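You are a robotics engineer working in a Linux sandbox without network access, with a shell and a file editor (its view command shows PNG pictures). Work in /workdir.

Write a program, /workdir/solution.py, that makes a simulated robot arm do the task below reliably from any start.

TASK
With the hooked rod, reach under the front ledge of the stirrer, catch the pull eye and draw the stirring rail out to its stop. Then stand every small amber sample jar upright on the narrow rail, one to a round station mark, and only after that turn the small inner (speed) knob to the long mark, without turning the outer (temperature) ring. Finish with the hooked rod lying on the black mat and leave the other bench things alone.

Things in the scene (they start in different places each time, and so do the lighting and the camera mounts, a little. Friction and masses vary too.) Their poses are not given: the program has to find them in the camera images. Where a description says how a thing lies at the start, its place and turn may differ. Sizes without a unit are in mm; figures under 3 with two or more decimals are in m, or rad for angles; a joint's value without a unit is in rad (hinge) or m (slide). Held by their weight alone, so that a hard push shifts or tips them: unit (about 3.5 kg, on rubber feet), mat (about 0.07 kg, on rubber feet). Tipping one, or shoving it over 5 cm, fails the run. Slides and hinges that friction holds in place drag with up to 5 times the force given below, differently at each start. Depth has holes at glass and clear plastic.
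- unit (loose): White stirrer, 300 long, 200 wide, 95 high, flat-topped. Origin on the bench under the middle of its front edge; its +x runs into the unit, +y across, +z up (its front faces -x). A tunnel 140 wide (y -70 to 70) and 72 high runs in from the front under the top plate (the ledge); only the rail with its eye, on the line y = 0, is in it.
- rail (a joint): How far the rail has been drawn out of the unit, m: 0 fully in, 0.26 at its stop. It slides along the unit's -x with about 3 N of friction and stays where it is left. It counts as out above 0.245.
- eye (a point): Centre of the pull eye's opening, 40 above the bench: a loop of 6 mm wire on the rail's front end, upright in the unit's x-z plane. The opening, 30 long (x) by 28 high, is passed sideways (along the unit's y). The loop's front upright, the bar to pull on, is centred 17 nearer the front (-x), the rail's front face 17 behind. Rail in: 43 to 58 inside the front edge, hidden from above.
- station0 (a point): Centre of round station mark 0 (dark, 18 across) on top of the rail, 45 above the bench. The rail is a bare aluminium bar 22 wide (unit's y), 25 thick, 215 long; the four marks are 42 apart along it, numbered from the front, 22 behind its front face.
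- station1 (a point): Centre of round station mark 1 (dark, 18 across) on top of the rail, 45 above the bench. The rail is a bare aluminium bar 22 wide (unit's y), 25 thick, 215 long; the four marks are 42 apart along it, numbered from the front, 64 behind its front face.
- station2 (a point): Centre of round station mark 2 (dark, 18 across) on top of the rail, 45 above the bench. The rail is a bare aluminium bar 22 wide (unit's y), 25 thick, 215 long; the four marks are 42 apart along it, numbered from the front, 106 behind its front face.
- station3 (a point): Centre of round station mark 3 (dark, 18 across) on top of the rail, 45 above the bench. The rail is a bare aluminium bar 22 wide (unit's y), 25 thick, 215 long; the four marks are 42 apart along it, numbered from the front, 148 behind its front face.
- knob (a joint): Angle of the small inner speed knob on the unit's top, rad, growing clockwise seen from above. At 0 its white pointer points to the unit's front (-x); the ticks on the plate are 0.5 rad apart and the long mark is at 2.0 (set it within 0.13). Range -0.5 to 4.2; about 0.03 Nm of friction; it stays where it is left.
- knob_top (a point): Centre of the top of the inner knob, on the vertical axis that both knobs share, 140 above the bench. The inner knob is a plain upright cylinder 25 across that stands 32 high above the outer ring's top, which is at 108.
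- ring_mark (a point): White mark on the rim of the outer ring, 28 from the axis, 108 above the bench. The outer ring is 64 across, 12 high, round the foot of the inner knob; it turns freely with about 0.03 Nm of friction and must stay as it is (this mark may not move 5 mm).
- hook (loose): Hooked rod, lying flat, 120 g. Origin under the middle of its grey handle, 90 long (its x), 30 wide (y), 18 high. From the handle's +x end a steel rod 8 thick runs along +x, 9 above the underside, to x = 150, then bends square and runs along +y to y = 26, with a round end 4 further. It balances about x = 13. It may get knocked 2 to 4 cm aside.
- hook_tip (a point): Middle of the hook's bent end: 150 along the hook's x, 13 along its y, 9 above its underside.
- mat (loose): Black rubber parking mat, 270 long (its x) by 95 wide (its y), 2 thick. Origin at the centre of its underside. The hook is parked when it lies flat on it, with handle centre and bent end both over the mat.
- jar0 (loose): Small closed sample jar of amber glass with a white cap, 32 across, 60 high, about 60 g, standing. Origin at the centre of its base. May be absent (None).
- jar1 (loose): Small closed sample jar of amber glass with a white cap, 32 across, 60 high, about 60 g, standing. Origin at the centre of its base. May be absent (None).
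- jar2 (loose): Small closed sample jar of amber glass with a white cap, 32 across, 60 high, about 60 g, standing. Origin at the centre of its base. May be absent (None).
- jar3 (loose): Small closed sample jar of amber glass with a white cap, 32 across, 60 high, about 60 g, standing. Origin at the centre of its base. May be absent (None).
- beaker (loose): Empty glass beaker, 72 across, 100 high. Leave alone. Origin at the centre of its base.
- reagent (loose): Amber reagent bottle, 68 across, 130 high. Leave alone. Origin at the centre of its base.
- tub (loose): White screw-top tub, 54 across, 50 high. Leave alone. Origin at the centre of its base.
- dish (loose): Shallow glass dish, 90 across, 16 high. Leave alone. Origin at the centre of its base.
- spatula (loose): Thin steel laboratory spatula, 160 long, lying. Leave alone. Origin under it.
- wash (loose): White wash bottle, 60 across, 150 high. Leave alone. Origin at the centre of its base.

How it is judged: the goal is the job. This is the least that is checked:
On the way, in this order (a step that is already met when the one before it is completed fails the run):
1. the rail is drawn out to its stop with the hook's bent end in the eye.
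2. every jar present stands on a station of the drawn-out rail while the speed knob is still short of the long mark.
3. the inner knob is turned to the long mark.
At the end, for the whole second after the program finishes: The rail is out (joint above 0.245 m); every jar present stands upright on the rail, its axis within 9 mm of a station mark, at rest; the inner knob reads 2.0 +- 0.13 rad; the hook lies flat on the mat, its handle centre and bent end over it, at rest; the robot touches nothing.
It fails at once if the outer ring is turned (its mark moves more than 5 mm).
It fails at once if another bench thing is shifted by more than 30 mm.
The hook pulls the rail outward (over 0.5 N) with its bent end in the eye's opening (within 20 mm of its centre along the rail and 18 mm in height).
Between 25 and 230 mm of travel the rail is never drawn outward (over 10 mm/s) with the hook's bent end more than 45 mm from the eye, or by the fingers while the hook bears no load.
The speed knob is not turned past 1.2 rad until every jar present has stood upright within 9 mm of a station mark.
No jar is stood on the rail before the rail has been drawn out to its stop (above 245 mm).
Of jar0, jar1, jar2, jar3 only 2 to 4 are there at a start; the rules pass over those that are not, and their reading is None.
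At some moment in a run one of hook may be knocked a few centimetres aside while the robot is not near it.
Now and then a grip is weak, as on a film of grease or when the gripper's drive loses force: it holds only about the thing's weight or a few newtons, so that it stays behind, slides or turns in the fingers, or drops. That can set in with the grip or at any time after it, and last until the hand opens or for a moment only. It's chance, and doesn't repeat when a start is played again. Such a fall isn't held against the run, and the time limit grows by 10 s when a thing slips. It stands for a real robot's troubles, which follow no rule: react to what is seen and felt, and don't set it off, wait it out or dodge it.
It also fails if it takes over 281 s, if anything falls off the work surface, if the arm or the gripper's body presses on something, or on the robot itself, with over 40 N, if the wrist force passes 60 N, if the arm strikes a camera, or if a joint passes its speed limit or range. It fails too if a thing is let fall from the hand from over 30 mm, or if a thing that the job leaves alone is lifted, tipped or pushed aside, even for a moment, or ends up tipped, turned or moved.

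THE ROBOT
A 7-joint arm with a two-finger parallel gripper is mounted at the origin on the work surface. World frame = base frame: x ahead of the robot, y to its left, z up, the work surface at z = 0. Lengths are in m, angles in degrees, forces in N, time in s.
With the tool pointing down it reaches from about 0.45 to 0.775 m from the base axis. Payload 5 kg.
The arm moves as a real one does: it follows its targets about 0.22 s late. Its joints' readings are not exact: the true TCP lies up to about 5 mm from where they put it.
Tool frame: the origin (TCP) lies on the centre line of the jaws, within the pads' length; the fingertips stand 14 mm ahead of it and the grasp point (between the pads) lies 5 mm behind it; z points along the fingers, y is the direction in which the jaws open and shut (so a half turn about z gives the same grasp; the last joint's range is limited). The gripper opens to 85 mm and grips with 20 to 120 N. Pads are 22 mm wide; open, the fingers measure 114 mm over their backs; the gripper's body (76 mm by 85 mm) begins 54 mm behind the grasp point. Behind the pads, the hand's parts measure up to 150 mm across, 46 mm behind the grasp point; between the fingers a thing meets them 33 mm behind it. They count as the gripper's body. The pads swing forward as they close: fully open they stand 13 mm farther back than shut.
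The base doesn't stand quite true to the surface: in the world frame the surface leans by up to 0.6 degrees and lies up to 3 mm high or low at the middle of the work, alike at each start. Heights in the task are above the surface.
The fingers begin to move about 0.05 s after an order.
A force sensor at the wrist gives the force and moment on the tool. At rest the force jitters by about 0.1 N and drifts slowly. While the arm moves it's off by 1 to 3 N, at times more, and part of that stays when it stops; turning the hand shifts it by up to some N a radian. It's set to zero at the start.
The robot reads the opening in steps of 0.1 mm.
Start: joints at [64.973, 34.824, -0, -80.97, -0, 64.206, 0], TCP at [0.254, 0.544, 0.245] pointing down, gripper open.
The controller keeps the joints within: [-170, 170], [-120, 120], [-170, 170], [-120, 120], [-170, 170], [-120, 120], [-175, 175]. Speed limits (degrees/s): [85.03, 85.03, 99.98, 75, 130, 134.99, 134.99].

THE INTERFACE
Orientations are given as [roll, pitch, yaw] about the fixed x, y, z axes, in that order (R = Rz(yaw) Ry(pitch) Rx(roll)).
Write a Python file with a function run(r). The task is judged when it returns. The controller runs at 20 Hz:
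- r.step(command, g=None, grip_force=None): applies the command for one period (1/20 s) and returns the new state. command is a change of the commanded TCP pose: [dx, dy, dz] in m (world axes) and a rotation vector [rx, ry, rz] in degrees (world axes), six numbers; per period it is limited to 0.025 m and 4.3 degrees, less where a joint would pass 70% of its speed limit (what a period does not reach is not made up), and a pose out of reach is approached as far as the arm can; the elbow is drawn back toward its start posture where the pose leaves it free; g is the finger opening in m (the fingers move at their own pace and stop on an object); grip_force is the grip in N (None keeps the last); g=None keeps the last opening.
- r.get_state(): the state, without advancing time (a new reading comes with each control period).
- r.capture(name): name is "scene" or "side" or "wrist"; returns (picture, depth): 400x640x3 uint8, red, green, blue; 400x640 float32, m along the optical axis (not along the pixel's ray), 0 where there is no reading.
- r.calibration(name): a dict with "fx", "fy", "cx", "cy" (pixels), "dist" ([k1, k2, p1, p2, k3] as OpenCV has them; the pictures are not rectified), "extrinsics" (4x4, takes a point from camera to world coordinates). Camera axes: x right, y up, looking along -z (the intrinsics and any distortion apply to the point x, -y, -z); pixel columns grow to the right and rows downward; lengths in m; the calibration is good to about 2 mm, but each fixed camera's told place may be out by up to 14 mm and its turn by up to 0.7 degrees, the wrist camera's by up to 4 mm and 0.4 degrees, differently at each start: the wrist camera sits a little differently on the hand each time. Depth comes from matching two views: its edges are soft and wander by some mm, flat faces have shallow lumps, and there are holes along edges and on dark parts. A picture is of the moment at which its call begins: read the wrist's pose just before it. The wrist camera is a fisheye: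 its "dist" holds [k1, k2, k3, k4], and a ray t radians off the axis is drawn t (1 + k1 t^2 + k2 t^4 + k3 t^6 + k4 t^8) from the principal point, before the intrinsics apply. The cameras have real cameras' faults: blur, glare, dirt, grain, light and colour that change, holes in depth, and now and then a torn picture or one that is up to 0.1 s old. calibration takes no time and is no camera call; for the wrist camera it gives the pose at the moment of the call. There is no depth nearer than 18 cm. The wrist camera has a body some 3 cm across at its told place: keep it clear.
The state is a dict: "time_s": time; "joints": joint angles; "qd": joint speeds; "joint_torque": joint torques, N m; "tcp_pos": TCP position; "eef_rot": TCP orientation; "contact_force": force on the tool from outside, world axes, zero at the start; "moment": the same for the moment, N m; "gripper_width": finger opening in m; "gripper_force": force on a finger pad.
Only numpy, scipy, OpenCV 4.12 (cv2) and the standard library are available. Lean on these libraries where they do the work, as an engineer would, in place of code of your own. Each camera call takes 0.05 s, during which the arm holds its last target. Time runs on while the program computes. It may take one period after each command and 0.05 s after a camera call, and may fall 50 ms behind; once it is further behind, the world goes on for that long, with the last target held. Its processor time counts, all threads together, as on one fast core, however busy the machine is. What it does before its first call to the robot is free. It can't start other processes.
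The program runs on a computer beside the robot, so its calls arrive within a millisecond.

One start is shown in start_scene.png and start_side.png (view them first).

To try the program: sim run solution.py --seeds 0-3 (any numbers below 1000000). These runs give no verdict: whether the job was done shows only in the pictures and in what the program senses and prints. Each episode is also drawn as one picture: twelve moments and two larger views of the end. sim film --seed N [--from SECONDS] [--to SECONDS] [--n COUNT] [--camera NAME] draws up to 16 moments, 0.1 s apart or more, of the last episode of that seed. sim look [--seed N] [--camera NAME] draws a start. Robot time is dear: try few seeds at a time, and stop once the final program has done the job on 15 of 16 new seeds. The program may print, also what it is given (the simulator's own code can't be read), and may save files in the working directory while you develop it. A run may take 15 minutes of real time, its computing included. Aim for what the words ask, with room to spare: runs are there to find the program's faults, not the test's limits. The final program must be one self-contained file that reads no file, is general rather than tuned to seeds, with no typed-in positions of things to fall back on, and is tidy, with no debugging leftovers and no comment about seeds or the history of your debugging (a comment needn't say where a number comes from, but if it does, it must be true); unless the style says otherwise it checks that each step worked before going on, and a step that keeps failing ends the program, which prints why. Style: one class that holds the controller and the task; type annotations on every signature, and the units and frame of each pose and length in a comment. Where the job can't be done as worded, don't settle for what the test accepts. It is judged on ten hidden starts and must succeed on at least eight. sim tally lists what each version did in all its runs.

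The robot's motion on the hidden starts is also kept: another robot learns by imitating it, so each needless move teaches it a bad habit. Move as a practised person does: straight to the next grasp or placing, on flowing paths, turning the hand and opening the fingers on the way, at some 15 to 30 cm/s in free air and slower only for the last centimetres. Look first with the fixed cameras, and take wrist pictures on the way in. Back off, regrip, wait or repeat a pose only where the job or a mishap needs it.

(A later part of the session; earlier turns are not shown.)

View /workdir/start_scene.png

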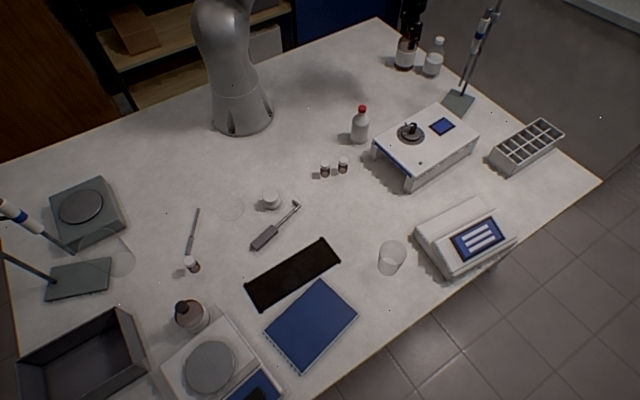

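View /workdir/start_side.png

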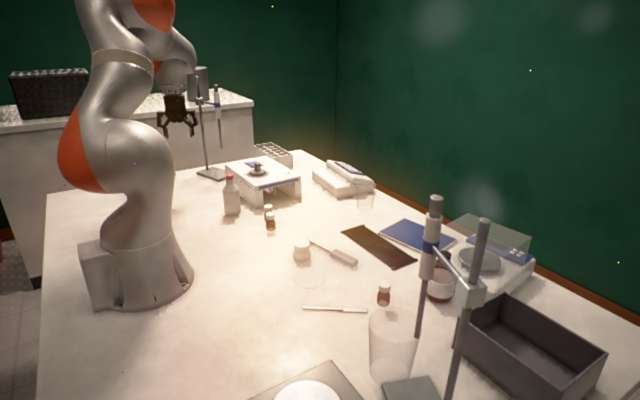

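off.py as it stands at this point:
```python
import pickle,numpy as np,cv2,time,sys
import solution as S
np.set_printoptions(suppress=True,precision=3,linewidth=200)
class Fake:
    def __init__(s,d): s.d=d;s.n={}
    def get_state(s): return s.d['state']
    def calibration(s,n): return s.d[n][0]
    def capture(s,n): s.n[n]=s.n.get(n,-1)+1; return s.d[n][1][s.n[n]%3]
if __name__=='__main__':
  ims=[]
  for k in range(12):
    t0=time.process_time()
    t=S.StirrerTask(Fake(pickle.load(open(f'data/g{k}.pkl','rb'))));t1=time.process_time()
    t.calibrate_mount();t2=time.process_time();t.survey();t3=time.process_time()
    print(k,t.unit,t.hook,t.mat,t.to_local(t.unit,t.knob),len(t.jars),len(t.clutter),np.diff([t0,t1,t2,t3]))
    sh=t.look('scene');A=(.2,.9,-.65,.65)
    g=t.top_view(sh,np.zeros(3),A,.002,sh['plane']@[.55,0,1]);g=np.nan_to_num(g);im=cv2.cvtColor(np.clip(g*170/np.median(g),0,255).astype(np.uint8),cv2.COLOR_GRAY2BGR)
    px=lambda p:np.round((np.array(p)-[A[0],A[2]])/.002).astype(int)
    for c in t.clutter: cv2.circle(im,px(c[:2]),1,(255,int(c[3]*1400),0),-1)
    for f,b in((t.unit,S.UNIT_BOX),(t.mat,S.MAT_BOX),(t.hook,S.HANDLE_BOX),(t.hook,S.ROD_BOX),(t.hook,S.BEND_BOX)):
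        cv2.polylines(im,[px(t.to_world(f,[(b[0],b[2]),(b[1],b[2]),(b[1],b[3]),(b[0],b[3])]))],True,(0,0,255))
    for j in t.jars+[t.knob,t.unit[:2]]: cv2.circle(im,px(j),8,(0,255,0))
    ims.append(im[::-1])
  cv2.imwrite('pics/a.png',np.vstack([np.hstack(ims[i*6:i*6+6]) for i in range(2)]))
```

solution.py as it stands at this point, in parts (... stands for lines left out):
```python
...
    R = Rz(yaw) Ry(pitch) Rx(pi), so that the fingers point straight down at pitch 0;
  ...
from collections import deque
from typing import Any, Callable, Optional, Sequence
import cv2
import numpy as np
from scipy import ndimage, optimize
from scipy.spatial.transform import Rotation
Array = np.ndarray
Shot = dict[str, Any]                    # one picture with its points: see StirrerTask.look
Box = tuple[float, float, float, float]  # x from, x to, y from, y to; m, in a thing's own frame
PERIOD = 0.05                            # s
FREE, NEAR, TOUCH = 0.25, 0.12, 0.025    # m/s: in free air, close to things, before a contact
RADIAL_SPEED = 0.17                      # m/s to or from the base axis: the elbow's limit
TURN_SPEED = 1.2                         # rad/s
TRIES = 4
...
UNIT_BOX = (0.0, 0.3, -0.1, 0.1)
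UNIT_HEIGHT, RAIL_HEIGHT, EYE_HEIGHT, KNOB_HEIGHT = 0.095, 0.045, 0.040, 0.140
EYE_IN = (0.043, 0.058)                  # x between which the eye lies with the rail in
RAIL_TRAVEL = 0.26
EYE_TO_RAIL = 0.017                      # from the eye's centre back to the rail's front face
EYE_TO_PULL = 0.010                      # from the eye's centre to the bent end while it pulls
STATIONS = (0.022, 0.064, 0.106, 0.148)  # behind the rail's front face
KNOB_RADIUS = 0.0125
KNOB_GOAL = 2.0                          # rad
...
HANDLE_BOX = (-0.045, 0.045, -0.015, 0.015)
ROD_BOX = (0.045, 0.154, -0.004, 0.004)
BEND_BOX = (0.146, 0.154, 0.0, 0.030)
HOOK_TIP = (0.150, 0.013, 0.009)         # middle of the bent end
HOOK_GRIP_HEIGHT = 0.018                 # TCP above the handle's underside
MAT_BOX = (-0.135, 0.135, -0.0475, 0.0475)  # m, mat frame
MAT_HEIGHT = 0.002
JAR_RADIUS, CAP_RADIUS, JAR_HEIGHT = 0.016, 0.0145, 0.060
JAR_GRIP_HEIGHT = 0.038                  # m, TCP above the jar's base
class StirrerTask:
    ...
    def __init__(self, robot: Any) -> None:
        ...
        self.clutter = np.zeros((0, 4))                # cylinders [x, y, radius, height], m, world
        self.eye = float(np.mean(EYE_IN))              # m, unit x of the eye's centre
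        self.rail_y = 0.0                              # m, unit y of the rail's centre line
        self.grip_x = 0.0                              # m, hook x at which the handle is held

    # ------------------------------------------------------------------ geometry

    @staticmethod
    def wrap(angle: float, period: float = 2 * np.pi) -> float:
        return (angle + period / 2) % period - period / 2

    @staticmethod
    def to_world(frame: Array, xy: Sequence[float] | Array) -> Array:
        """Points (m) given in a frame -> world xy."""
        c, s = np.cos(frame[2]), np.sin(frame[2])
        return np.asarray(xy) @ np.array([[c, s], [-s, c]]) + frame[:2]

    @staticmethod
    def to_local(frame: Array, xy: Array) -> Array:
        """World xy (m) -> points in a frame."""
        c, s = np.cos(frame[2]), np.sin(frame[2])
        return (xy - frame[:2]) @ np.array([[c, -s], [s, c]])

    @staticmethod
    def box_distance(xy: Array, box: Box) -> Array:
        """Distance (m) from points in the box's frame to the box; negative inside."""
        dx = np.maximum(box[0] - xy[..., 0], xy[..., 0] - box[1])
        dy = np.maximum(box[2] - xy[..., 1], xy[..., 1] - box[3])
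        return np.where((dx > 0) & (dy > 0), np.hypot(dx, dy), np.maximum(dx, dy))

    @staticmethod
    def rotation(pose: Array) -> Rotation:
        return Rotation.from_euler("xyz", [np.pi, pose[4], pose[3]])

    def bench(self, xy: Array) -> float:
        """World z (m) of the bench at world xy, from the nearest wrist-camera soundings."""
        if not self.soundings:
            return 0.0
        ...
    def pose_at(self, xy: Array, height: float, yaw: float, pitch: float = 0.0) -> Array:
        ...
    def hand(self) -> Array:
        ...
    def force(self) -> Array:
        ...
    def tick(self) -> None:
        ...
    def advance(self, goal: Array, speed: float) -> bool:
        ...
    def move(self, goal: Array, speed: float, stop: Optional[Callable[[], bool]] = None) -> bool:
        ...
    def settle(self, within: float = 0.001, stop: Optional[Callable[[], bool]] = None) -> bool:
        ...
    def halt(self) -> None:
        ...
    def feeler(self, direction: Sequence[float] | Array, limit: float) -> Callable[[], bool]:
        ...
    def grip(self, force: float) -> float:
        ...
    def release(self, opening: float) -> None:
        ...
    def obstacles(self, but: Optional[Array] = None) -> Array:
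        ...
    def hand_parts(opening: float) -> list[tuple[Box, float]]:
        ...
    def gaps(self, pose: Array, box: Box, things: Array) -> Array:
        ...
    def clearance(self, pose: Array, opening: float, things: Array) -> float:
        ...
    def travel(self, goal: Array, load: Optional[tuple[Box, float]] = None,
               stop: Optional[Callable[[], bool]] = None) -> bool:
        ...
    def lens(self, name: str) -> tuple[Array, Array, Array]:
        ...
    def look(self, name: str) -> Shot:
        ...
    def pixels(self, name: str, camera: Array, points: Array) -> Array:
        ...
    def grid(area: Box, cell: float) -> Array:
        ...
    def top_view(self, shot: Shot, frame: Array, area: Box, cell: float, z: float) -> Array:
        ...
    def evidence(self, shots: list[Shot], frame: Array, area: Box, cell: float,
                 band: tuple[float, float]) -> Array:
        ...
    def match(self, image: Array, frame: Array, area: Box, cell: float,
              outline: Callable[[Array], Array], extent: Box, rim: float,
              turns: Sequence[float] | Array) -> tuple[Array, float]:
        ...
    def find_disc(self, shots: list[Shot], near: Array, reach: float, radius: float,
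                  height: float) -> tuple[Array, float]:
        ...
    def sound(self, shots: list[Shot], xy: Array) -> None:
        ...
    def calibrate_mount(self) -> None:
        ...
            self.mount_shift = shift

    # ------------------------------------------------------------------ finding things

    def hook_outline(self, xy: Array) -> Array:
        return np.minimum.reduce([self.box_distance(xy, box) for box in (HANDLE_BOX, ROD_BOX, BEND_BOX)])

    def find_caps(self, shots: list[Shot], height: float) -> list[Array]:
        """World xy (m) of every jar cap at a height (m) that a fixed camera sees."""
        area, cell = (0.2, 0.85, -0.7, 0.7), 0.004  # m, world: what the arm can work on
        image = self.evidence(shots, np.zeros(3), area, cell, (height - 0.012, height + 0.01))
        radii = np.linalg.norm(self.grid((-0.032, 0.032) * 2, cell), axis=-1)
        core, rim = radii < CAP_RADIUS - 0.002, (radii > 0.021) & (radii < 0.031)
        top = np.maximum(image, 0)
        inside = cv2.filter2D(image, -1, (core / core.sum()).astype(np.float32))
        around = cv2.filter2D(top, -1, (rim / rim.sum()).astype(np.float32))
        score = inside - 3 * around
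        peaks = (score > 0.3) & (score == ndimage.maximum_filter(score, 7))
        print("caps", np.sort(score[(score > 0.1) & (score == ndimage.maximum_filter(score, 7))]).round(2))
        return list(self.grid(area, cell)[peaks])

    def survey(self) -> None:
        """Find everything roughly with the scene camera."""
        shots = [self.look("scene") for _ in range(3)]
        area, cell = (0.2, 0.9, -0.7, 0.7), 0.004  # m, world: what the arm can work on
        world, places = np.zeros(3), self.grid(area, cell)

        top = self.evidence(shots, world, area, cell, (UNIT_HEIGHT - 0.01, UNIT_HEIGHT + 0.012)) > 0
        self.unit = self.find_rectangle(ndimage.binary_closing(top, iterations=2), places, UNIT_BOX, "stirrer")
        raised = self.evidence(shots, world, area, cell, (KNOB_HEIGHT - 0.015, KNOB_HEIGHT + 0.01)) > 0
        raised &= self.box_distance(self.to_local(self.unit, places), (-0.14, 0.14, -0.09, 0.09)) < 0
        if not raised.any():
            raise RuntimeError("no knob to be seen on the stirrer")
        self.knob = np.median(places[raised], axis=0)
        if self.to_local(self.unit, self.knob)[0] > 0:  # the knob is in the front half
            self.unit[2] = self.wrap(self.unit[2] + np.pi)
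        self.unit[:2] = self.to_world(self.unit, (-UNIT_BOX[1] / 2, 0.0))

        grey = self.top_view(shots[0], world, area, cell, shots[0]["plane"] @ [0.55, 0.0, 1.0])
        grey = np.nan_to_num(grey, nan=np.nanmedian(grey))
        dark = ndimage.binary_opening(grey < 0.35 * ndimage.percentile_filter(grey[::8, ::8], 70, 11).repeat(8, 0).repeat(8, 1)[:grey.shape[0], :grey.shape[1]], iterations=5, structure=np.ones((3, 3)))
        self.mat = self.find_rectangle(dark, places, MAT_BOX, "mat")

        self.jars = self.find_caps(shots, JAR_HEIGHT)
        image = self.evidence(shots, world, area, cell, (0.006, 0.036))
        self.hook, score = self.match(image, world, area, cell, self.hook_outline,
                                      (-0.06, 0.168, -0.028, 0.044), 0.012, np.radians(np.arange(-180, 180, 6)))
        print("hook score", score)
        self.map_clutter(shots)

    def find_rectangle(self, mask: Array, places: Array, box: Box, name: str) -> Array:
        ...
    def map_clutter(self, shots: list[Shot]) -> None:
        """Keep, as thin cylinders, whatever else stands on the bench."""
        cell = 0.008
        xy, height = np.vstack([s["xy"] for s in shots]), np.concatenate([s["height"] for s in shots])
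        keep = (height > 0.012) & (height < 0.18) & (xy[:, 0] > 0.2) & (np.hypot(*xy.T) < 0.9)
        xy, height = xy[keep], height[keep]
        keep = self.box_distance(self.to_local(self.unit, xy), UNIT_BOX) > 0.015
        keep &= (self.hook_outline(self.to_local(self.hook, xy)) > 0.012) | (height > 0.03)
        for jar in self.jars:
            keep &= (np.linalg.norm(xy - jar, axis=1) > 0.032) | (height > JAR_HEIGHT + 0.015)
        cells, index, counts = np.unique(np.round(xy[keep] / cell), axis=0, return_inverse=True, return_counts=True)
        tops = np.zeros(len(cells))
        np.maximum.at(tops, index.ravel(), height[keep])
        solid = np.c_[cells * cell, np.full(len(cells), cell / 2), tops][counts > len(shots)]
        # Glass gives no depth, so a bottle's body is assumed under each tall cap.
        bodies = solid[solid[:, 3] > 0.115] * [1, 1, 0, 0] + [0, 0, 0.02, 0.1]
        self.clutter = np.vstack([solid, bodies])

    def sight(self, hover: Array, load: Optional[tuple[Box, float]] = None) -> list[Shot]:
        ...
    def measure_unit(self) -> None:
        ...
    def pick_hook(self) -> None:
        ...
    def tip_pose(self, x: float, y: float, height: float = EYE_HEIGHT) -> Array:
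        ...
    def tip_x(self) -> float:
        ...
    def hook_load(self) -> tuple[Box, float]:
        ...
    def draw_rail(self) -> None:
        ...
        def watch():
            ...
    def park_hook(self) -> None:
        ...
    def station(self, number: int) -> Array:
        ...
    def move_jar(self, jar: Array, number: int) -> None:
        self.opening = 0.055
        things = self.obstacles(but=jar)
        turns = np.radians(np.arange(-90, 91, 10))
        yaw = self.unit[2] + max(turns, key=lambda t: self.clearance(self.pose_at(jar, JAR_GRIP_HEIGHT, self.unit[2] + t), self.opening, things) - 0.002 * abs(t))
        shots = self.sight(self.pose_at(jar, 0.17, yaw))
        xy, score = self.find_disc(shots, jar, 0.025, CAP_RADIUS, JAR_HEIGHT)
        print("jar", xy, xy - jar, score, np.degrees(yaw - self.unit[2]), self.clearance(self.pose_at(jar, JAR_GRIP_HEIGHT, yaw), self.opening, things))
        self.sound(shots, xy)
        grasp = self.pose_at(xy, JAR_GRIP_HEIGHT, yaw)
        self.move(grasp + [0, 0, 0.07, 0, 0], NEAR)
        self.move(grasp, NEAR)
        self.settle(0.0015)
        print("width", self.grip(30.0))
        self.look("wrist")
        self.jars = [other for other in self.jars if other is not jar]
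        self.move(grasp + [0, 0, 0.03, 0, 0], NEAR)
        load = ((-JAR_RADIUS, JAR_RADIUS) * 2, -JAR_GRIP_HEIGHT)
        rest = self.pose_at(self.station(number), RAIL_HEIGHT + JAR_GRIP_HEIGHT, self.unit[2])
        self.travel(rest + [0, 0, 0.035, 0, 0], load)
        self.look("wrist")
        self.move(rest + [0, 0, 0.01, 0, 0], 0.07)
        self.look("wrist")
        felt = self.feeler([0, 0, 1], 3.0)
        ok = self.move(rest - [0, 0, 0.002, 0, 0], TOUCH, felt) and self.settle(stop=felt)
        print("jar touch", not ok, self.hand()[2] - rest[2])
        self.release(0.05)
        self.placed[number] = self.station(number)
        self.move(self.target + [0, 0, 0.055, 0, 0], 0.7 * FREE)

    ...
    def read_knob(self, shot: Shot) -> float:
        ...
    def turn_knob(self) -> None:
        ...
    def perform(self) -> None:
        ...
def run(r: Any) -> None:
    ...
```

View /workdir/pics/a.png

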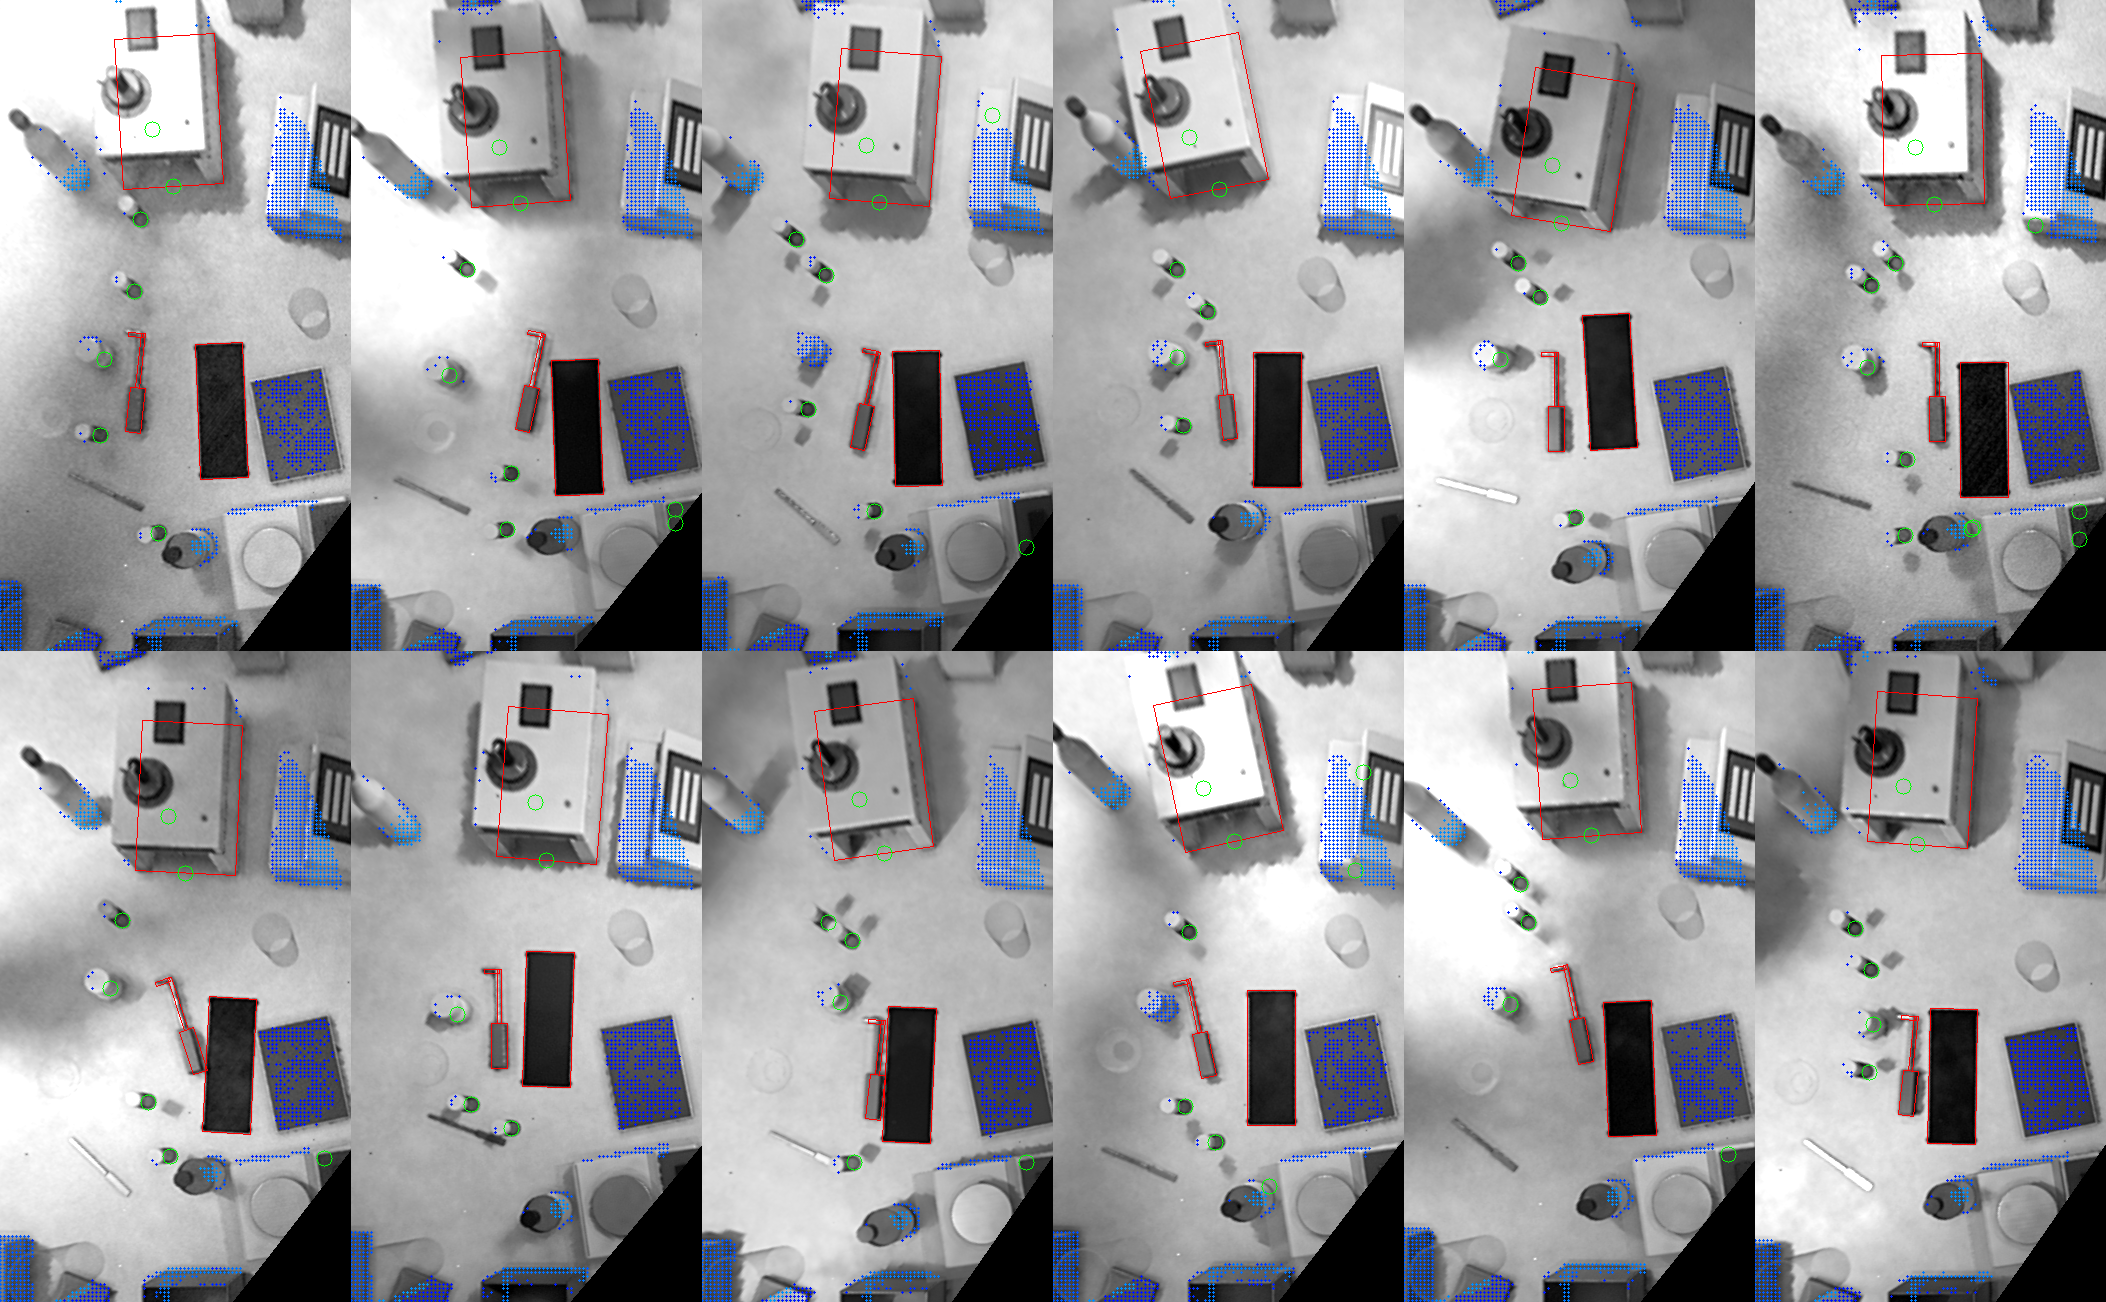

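```bash
cd /workdir; cat > v.py <<'E'
from off import *
from scipy import ndimage
for k in range(12):
    t=S.StirrerTask(Fake(pickle.load(open(f'data/g{k}.pkl','rb'))))
    for cam in('scene','side'):
      shots=[t.look(cam) for _ in range(3)]
      xy, height = np.vstack([s["xy"] for s in shots]), np.concatenate([s["height"] for s in shots])
      r=np.hypot(*xy.T)
      keep=(height>.04)&(height<.16)&(r>.3)&(r<.9)&(xy[:,0]>0)
      xy,h=xy[keep],height[keep]
      c=((xy+1)/.005).astype(int);occ=np.zeros((400,400),int);np.add.at(occ,tuple(c.T),1)
      lab=ndimage.label(occ>1,np.ones((3,3)))[0][tuple(c.T)]
      out=[]
      for l in np.flatnonzero(np.bincount(lab)>30):
        if l==0: continue
        p,hh=xy[lab==l],h[lab==l];top=np.percentile(hh,75)
        if .045<top<.075:
            sd=np.sqrt(np.linalg.eigvalsh(np.cov(p.T)))
            if sd[1]<.02: out.append('(%.3f %.3f n%d top%.0f sd%.1f %.1f)'%(*p[hh>top-.008].mean(0),len(p),top*1e3,*sd*1e3))
      print(k,cam,*out)
ims=[]
for k in range(12):
    d=pickle.load(open(f'data/g{k}.pkl','rb'))
    ims.append(np.dstack([(f[1][60:340,150:500]>0)*255 for f in d['scene'][1]]).astype(np.uint8))
cv2.imwrite('pics/a.png',np.vstack([np.hstack(ims[i*4:i*4+4]) for i in range(3)]))
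E
python3 v.py
```

View /workdir/pics/a.png

```text
0 scene (0.226 0.744 n425 top73 sd10.4 15.8) (0.404 -0.220 n239 top59 sd7.1 8.9) (0.407 -0.062 n425 top50 sd10.0 13.4) (0.474 0.064 n188 top58 sd6.6 9.2) (0.487 0.206 n176 top58 sd6.9 9.3) (0.522 -0.414 n338 top59 sd7.3 9.3) (0.627 -0.434 n239 top55 sd5.9 16.7) (0.820 -0.357 n91 top53 sd3.9 8.0)
0 side (0.405 -0.068 n259 top49 sd10.0 11.8) (0.403 -0.226 n230 top59 sd7.5 7.8) (0.472 0.061 n86 top56 sd5.4 7.6) (0.485 0.202 n86 top58 sd6.0 9.8) (0.522 -0.417 n312 top58 sd7.9 9.4) (0.582 -0.464 n287 top55 sd3.7 10.6) (0.693 -0.542 n240 top52 sd4.3 9.4)
1 scene (0.233 0.746 n445 top72 sd10.0 17.7) (0.405 -0.099 n463 top50 sd11.0 12.2) (0.435 0.107 n180 top58 sd6.9 9.7) (0.515 -0.408 n330 top61 sd7.4 8.8) (0.523 -0.298 n320 top61 sd7.2 8.7)
1 side (0.396 -0.111 n326 top49 sd11.2 12.1) (0.431 0.097 n82 top56 sd6.1 10.3) (0.503 -0.418 n256 top59 sd6.3 7.8) (0.516 -0.309 n190 top57 sd6.4 8.4) (0.607 -0.454 n187 top55 sd3.2 7.1) (0.788 0.363 n38 top46 sd5.2 17.0)
2 scene (0.226 0.751 n426 top73 sd10.8 16.0) (0.394 0.168 n183 top60 sd6.6 9.6) (0.417 -0.171 n210 top59 sd6.6 10.2) (0.428 -0.054 n444 top49 sd11.0 12.1) (0.451 0.098 n169 top57 sd6.7 9.2) (0.549 -0.369 n327 top60 sd7.2 9.2) (0.631 -0.412 n35 top56 sd1.1 5.5) (0.736 -0.354 n33 top45 sd0.9 9.8)
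2 side (0.402 0.166 n92 top56 sd6.6 8.6) (0.423 -0.174 n211 top58 sd7.4 10.4) (0.436 -0.057 n329 top51 sd11.2 13.5) (0.458 0.096 n92 top58 sd4.9 7.5) (0.558 -0.372 n238 top58 sd6.7 10.1) (0.603 -0.450 n186 top55 sd5.0 7.1) (0.708 -0.542 n142 top53 sd5.3 7.8)
3 scene (0.229 0.743 n444 top72 sd11.2 16.8) (0.448 -0.068 n467 top51 sd11.1 12.6) (0.451 0.109 n186 top59 sd7.1 8.2) (0.466 -0.203 n268 top60 sd7.7 9.5) (0.513 0.025 n197 top59 sd6.4 9.6) (0.622 -0.385 n253 top55 sd5.2 17.5) (0.717 -0.367 n33 top47 sd1.1 7.4)
3 side (0.446 -0.074 n294 top51 sd9.8 11.8) (0.454 0.104 n94 top60 sd4.8 5.5) (0.465 -0.204 n192 top58 sd7.1 8.7) (0.515 0.022 n87 top56 sd6.1 7.2) (0.574 -0.393 n355 top58 sd7.3 11.9) (0.678 -0.410 n77 top52 sd3.2 7.2) (0.696 -0.551 n129 top52 sd5.2 9.1)
4 scene (0.221 0.741 n311 top66 sd6.4 17.0) (0.397 -0.071 n464 top50 sd10.8 12.9) (0.432 0.124 n193 top61 sd7.0 8.9) (0.478 0.054 n173 top59 sd6.3 9.3) (0.548 -0.383 n293 top60 sd7.0 8.4) (0.603 -0.452 n280 top54 sd5.3 17.7)
4 side (0.399 -0.075 n280 top49 sd10.2 13.3) (0.432 0.117 n72 top59 sd6.0 8.0) (0.476 0.051 n106 top59 sd5.8 12.0) (0.551 -0.474 n244 top55 sd3.1 8.6) (0.545 -0.388 n217 top60 sd4.6 8.6) (0.691 -0.533 n375 top52 sd5.7 15.5)
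5 scene (0.231 0.725 n362 top68 sd8.7 17.9) (0.431 -0.080 n449 top50 sd10.7 12.2) (0.437 0.077 n183 top57 sd7.0 9.5) (0.486 0.120 n199 top59 sd7.3 10.0) (0.503 -0.418 n314 top59 sd7.2 8.7) (0.506 -0.268 n252 top59 sd6.9 9.1) (0.632 -0.404 n186 top53 sd6.5 17.4) (0.670 0.596 n58 top62 sd1.9 5.3)
5 side (0.420 -0.081 n203 top46 sd10.1 12.1) (0.424 0.076 n108 top56 sd5.4 8.2) (0.472 0.119 n76 top55 sd6.2 9.8) (0.489 -0.417 n265 top56 sd7.1 10.1) (0.493 -0.268 n206 top58 sd6.7 10.3) (0.564 -0.402 n99 top53 sd1.7 7.2) (0.685 -0.555 n120 top55 sd4.6 10.2)
6 scene (0.232 0.734 n358 top67 sd7.3 17.3) (0.427 -0.024 n424 top51 sd10.2 12.3) (0.447 0.108 n176 top58 sd7.3 8.2) (0.500 -0.251 n263 top59 sd7.2 8.6) (0.543 -0.358 n306 top59 sd7.4 8.8) (0.641 -0.369 n64 top51 sd1.4 8.6) (0.706 -0.369 n49 top48 sd1.0 14.2) (0.746 -0.362 n38 top50 sd1.1 6.9) (0.815 -0.351 n47 top50 sd1.1 7.4)
6 side (0.422 -0.024 n218 top49 sd9.3 11.7) (0.445 0.111 n80 top57 sd5.4 6.4) (0.493 -0.247 n183 top58 sd6.0 9.1) (0.536 -0.354 n242 top59 sd6.7 8.3) (0.612 -0.420 n115 top54 sd1.8 6.2) (0.700 -0.535 n254 top52 sd5.7 11.0)
7 scene (0.224 0.752 n463 top70 sd10.9 16.2) (0.418 -0.074 n474 top50 sd10.5 12.6) (0.445 -0.259 n250 top59 sd6.2 9.8) (0.527 -0.303 n323 top60 sd7.2 9.2) (0.633 -0.438 n44 top56 sd1.4 8.0) (0.765 -0.353 n38 top46 sd0.9 9.2) (0.821 -0.351 n173 top55 sd5.6 9.2)
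7 side (0.413 -0.076 n296 top49 sd10.6 12.4) (0.442 -0.260 n176 top57 sd6.2 8.0) (0.526 -0.304 n208 top56 sd6.9 10.0) (0.585 -0.462 n247 top55 sd3.3 10.9) (0.691 -0.535 n223 top53 sd7.4 9.8) (0.741 0.284 n66 top52 sd6.4 11.3)
8 scene (0.245 0.744 n400 top69 sd10.1 16.7) (0.456 0.105 n171 top60 sd6.9 8.1) (0.482 -0.053 n462 top50 sd10.7 12.2) (0.501 0.068 n209 top60 sd7.1 8.6) (0.507 -0.371 n273 top60 sd6.8 8.4) (0.627 -0.480 n308 top54 sd6.1 16.6)
8 side (0.437 0.094 n93 top59 sd5.5 9.8) (0.464 -0.061 n273 top51 sd10.4 12.9) (0.488 0.057 n82 top56 sd5.8 6.3) (0.492 -0.380 n278 top59 sd7.5 9.0) (0.557 -0.494 n285 top55 sd2.8 11.7)
9 scene (0.230 0.746 n438 top74 sd13.1 15.6) (0.425 -0.064 n447 top49 sd10.9 12.0) (0.467 -0.262 n260 top60 sd6.7 9.3) (0.475 0.086 n221 top58 sd7.2 10.1) (0.530 -0.332 n314 top59 sd6.9 9.0) (0.628 -0.415 n104 top56 sd2.6 9.1) (0.638 -0.460 n32 top55 sd1.2 7.4)
9 side (0.411 -0.069 n266 top49 sd10.3 11.4) (0.457 -0.262 n217 top57 sd6.4 9.5) (0.460 0.083 n67 top54 sd4.2 7.3) (0.522 -0.332 n256 top59 sd7.2 8.2) (0.574 -0.447 n192 top55 sd3.9 6.0) (0.689 -0.537 n299 top51 sd8.3 11.7)
10 scene (0.246 0.747 n378 top66 sd9.7 18.0) (0.411 -0.057 n451 top51 sd10.7 12.8) (0.437 0.181 n146 top57 sd6.8 9.6) (0.453 0.104 n181 top59 sd6.3 9.7) (0.719 -0.359 n31 top48 sd0.7 8.5) (0.811 -0.345 n107 top49 sd1.4 15.0)
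10 side (0.395 -0.065 n295 top49 sd10.2 12.2) (0.421 0.181 n97 top56 sd6.6 10.7) (0.436 0.101 n115 top56 sd7.2 8.1) (0.575 -0.444 n151 top55 sd5.3 6.3) (0.693 -0.533 n302 top53 sd7.0 11.5)
11 scene (0.220 0.720 n368 top67 sd9.3 17.3) (0.405 0.092 n183 top59 sd7.0 9.0) (0.428 -0.191 n211 top60 sd5.9 9.8) (0.439 -0.100 n468 top50 sd10.3 12.3) (0.436 0.010 n206 top58 sd7.1 9.3) (0.623 -0.407 n64 top55 sd2.1 8.2) (0.666 0.594 n155 top62 sd4.0 9.1)
11 side (0.410 0.100 n86 top55 sd5.8 6.5) (0.430 -0.184 n175 top57 sd6.5 11.0) (0.442 -0.100 n117 top50 sd9.9 12.0) (0.439 0.019 n129 top57 sd7.2 9.1) (0.591 -0.446 n136 top56 sd3.4 5.6)
```

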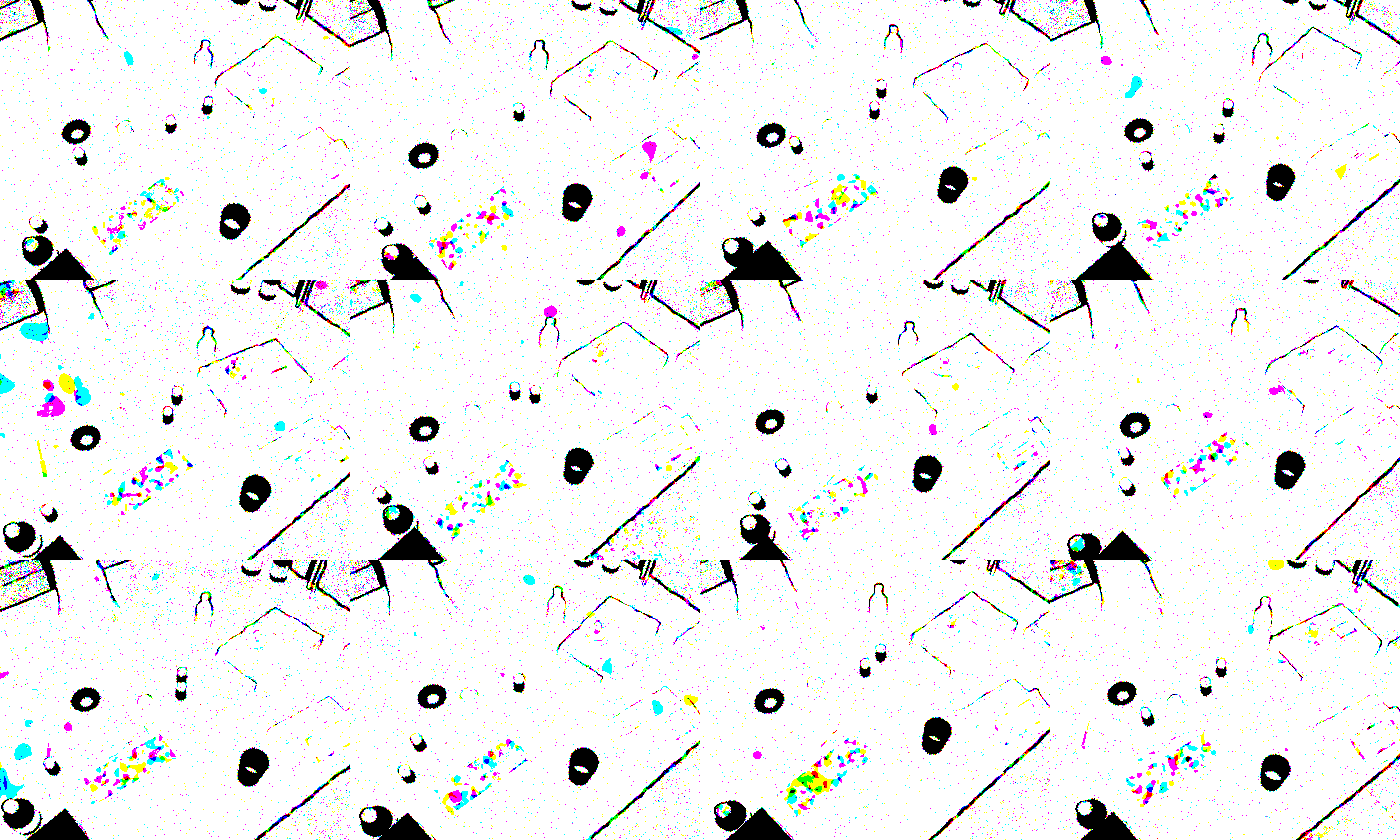

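```bash
cd /workdir; python3 - <<'E'
import re
s=open('solution.py').read()
a=s.index('    def find_caps');b=s.index('    def survey')
s=s[:a]+'''    @staticmethod
    def find_caps(shots: list[Shot]) -> list[Array]:
        """World xy (m) of every jar that the scene camera sees standing within reach."""
        xy, height = np.vstack([s["xy"] for s in shots]), np.concatenate([s["height"] for s in shots])
        keep = (height > 0.04) & (height < 0.16) & (np.abs(np.hypot(*xy.T) - 0.6) < 0.25)
        xy, height = xy[keep], height[keep]
        cells = tuple(((xy + 1) / 0.005).astype(int).T)
        counts = np.zeros((400, 400), int)
        np.add.at(counts, cells, 1)
        labels = ndimage.label(counts > 1, np.ones((3, 3)))[0][cells]
        caps = []
        for label in np.flatnonzero(np.bincount(labels)[1:] > 15 * len(shots)) + 1:
            points, heights = xy[labels == label], height[labels == label]
            top = np.percentile(heights, 75)
            narrow, wide = np.sqrt(np.linalg.eigvalsh(np.cov(points.T)))
            centre = points[heights > top - 0.008].mean(axis=0).astype(float)
            on_bottle = np.any((height > 0.11) & (np.linalg.norm(xy - centre, axis=1) < 0.035))
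            if abs(top - JAR_HEIGHT) < 0.006 and narrow > 0.0045 and wide < 0.012 and not on_bottle:
                caps.append(centre)
        return caps

'''+s[b:]
s=s.replace('self.find_caps(shots, JAR_HEIGHT)','self.find_caps(shots)')
open('solution.py','w').write(s)
E
python3 off.py | grep '^[0-9]'
cat > rec.txt <<'E'

import pickle as _p, sys as _s, glob as _g, traceback as _tb
np.set_printoptions(suppress=True, precision=4, linewidth=200)
class _Rec:
    def __init__(s, r): s.r=r; s.log=[]; s.shots=[]; s.t=None
    def get_state(s): return s.r.get_state()
    def calibration(s,n): return s.r.calibration(n)
    def where(s):
        f=_s._getframe(2);out=[]
        while f: out.append(f.f_code.co_name); f=f.f_back
        return out[:out.index('run')]
    def capture(s,n):
        c=s.r.calibration(n); st=s.r.get_state(); x=s.r.capture(n)
        t=s.t
        s.shots.append(dict(name=n,cal=c,state=st,img=x,where=s.where(),task={k:(v.copy() if hasattr(v,'copy') else v) for k,v in vars(t).items() if k not in('robot','lenses','clutter')})); return x
    def step(s,c,g=None,f=None):
        c,g,f=_fault(s,c,g,f)
        st=s.r.step(c,g,f); s.log.append((st,s.t.sent.copy(),g,s.where())); return st
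def _fault(s,c,g,f): return c,g,f
_print=print
def run(r):
    R=_Rec(r)
    globals()['print']=lambda *a:_print('[%.1f]'%r.get_state()['time_s'],*a)
    t=R.t=StirrerTask(R)
    try: _main(t)
    except Exception: _print(_tb.format_exc()[-600:])
    k=len(_g.glob('/workdir/data/r*.pkl')); _print('saved',k)
    _p.dump((R.log,R.shots),open('/workdir/data/r%d.pkl'%k,'wb'))
def _main(t): t.perform()
E
cat solution.py rec.txt > dev.py; time sim run dev.py --seeds 0-0
```

```text
0 [0.546 0.278 1.631] [ 0.47  -0.169  1.466] [ 0.643 -0.171  1.611] [0.116 0.035] 4 1650 [0.1   0.065 0.653]
1 [0.539 0.243 1.643] [ 0.552 -0.167  1.361] [ 0.651 -0.204  1.604] [0.115 0.035] 3 1731 [0.077 0.047 0.617]
2 [0.555 0.247 1.491] [ 0.52  -0.203  1.361] [ 0.63  -0.186  1.59 ] [0.111 0.036] 4 1766 [0.08  0.05  0.639]
3 [0.531 0.273 1.768] [ 0.549 -0.184  1.676] [ 0.648 -0.19   1.571] [0.113 0.038] 3 1667 [0.084 0.041 0.659]
4 [0.513 0.204 1.412] [ 0.504 -0.208  1.571] [ 0.611 -0.113  1.628] [0.112 0.035] 3 1764 [0.085 0.068 0.673]
5 [0.558 0.242 1.594] [ 0.564 -0.188  1.571] [ 0.658 -0.208  1.571] [0.115 0.035] 4 1716 [0.087 0.063 0.628]
6 [0.57  0.207 1.525] [ 0.586 -0.149  1.885] [ 0.659 -0.178  1.523] [0.111 0.04 ] 3 1709 [0.073 0.091 0.681]
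7 [0.59  0.233 1.492] [ 0.496 -0.14   1.571] [ 0.594 -0.086  1.539] [0.113 0.031] 2 1729 [0.083 0.053 0.699]
8 [0.564 0.246 1.708] [ 0.546 -0.241  1.466] [ 0.614 -0.198  1.527] [0.114 0.034] 3 1653 [0.096 0.075 0.732]
9 [0.563 0.27  1.787] [ 0.502 -0.156  1.78 ] [ 0.636 -0.162  1.571] [0.117 0.038] 3 1678 [0.09  0.071 0.764]
10 [0.575 0.281 1.637] [ 0.554 -0.128  1.78 ] [ 0.651 -0.184  1.609] [0.113 0.036] 2 1574 [0.089 0.069 0.715]
11 [0.523 0.264 1.499] [ 0.506 -0.233  1.466] [ 0.595 -0.2    1.552] [0.114 0.035] 3 1806 [0.093 0.071 0.739]
seed 0: stopped at 34.91 s: the force at the wrist passed 60 N (34.91 s, 0.17 s of it while the program computed)
  peaks (forces smoothed over 0.04 s; joint_speed as a share of its limit): {'wrist_N': 75.64, 'joint_speed': 0.66}
  printed:
    [0.1] mount [ 1.4 -1.9  0.7] [-0.9 -0.2  0.2  0.9  0.3 -0.3]
    [0.2] stirrer misfit 0.011409410834312461
    [0.3] mat misfit 0.007845608294010181
    [0.4] hook score 0.7472000122070312
    [2.8] unit [0.5549 0.2734 1.6438] 0.6068482995033264 shift [ 0.0074 -0.0055  0.    ]
    [4.7] hook [ 0.4831 -0.1734  1.501 ] 0.8185384273529053 [0.0057 0.0015 0.0349]
    [6.6] width 0.028072
    [10.4] engaged True [-0.9671 -0.0839 -1.1745]
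    [15.4] stop False -0.23053154499455142 15.089044288534502
    [17.7] park touch True 0.002155609037885274
    [20.6] jar [0.4926 0.2038] [-0.003  0.004] 0.7384850978851318 29.999999999999993 0.010250376514821757
    [22.4] width 0.029887
    [24.6] jar touch True 0.00033654850123890356
    [26.7] jar [0.4805 0.0621] [-0.001  0.004] 0.7770159244537354 49.99999999999999 0.015
    [28.5] width 0.029766
    [31.1] jar touch True 0.0004033434042736844
    [33.9] jar [ 0.4131 -0.2253] [ 0.001 -0.001] 0.7434062957763672 70.0 0.015
seed 0 drawn, picture: /workdir/pics/film_14_0.png
1 run

real	1m25.584s
user	0m0.044s
sys	0m0.008s
```

View /workdir/pics/film_14_0.png

```bash
cd /workdir; ls data; sim film --seed 0 --from 33 --to 35 --n 6
```

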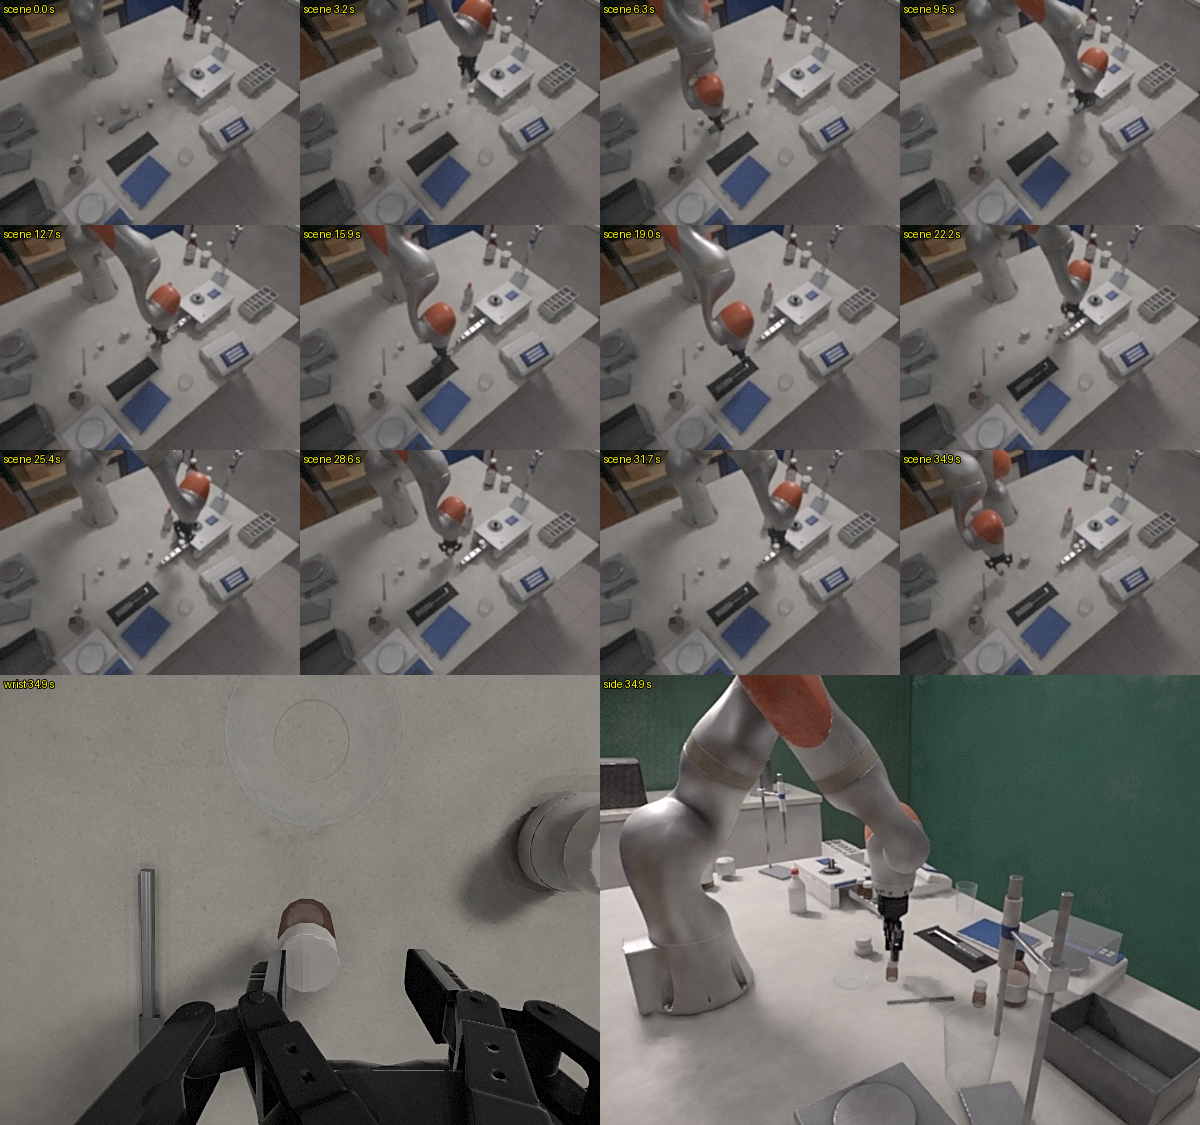

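```text
ex1.pkl
g0.pkl
g1.pkl
g10.pkl
g11.pkl
g2.pkl
g3.pkl
g4.pkl
g5.pkl
g6.pkl
g7.pkl
g8.pkl
g9.pkl
picture: /workdir/pics/part_0_0.png
```

```bash
cd /workdir; python3 - <<'E'
s=open('solution.py').read()
s=s.replace('''            keep &= (np.linalg.norm(xy - jar, axis=1) > 0.032) | (height > JAR_HEIGHT + 0.015)
''','''            keep &= (np.linalg.norm(xy - jar, axis=1) > 0.09 - height) | (height > JAR_HEIGHT + 0.015)
''')
s=s.replace('''        turns = np.radians(np.arange(-90, 91, 10))
''','''        turns = np.radians(np.arange(-130, 91, 10))
        turns = turns[np.abs(self.unit[2] + turns - np.arctan2(jar[1], jar[0])) < np.radians(160)]
''')
open('solution.py','w').write(s)
s=open('rec.txt').read()
s=s.replace("s.log=[]; s.shots=[];","k=len(_g.glob('/workdir/data/r*.pkl')); _print('saving',k); s.f=open('/workdir/data/r%d.pkl'%k,'wb',buffering=0);")
s=s.replace("s.shots.append(dict(","_p.dump(dict(").replace("'clutter')})); return x","'clutter')}),s.f); return x")
s=s.replace("s.log.append((st,s.t.sent.copy(),g,s.where()))","_p.dump((st,s.t.sent.copy(),g,s.where()),s.f)")
s=s[:s.index("    k=len(_g.glob('/workdir/data/r*.pkl')); _print('saved'")]+"def _main(t): t.perform()\n"
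open('rec.txt','w').write(s)
E
cat >> lib.py <<'E'
def load(k):
    f=open(f'/workdir/data/r{k}.pkl','rb');log=[];shots=[]
    while True:
        try:x=pickle.load(f)
        except Exception:break
        (shots if isinstance(x,dict) else log).append(x)
    return log,shots
def tile(ims,n):
    ims=list(ims)
    while len(ims)%n: ims.append(ims[0]*0)
    return np.vstack([np.hstack(ims[i:i+n]) for i in range(0,len(ims),n)])
np.set_printoptions(suppress=True,precision=4,linewidth=200)
E
cat solution.py rec.txt > dev.py; time sim run dev.py --seeds 1-1
```

```text
seed 1: ran (32.17 s, 0.42 s of it while the program computed)
  peaks (forces smoothed over 0.04 s; joint_speed as a share of its limit): {'wrist_N': 47.11, 'joint_speed': 0.51}
  printed:
    saving 0
    [0.1] mount [0.7 2.  0.5] [-0.2 -0.1  0.1  0.3  0.   0. ]
    [0.2] stirrer misfit 0.015153169631958008
    [0.3] mat misfit 0.006134917736053486
    [0.5] hook score 0.8083474636077881
    [3.1] unit [0.5414 0.2353 1.6342] 0.6050276160240173 shift [ 0.0025 -0.0079  0.    ]
    [4.8] hook [ 0.5542 -0.1748  1.3788] 0.8404259085655212 [0.0002 0.0006 0.0175]
    [6.7] width 0.027951
    [10.1] engaged True [ 0.1517  0.3893 -1.2926]
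    [14.3] stop True -0.21470810011368274 10.407036470080941
    [16.6] park touch True 0.0018933519656573056
    [19.4] jar [0.432  0.1057] [-0.006  0.007] 0.7568244338035583 0.0 0.015
    [21.2] width 0.029766
    [23.5] jar touch True 0.000245080487223881
    [26.4] jar [ 0.5178 -0.3033] [-0.008  0.002] 0.7580447196960449 0.0 0.015
    [28.2] width 0.029766
    ^^^^^^^
      File "/workdir/dev.py", line 282, in look
        picture, depth = self.robot.capture(name)
                         ~~~~~~~~~~~~~~~~~~^^^^^^
      File "/workdir/dev.py", line 723, in capture
        _p.dump(dict(name=n,cal=c,state=st,img=x,where=s.where(),task={k:(v.copy() if hasattr(v,'copy') else v) for k,v in vars(t).items() if k not in('robot','lenses','clutter')}),s.f); return x
        ~~~~~~~^^^^^^^^^^^^^^^^^^^^^^^^^^^^^^^^^^^^^^^^^^^^^^^^^^^^^^^^^^^^^^^^^^^^^^^^^^^^^^^^^^^^^^^^^^^^^^^^^^^^^^^^^^^^^^^^^^^^^^^^^^^^^^^^^^^^^^^^^^^^^^^^^^^^^^^^^^^^^^^^^^^^^^^^^^
    OSError: [Errno 27] File too large
seed 1 drawn, picture: /workdir/pics/film_15_1.png
1 run

real	1m13.446s
user	0m0.031s
sys	0m0.012s
```

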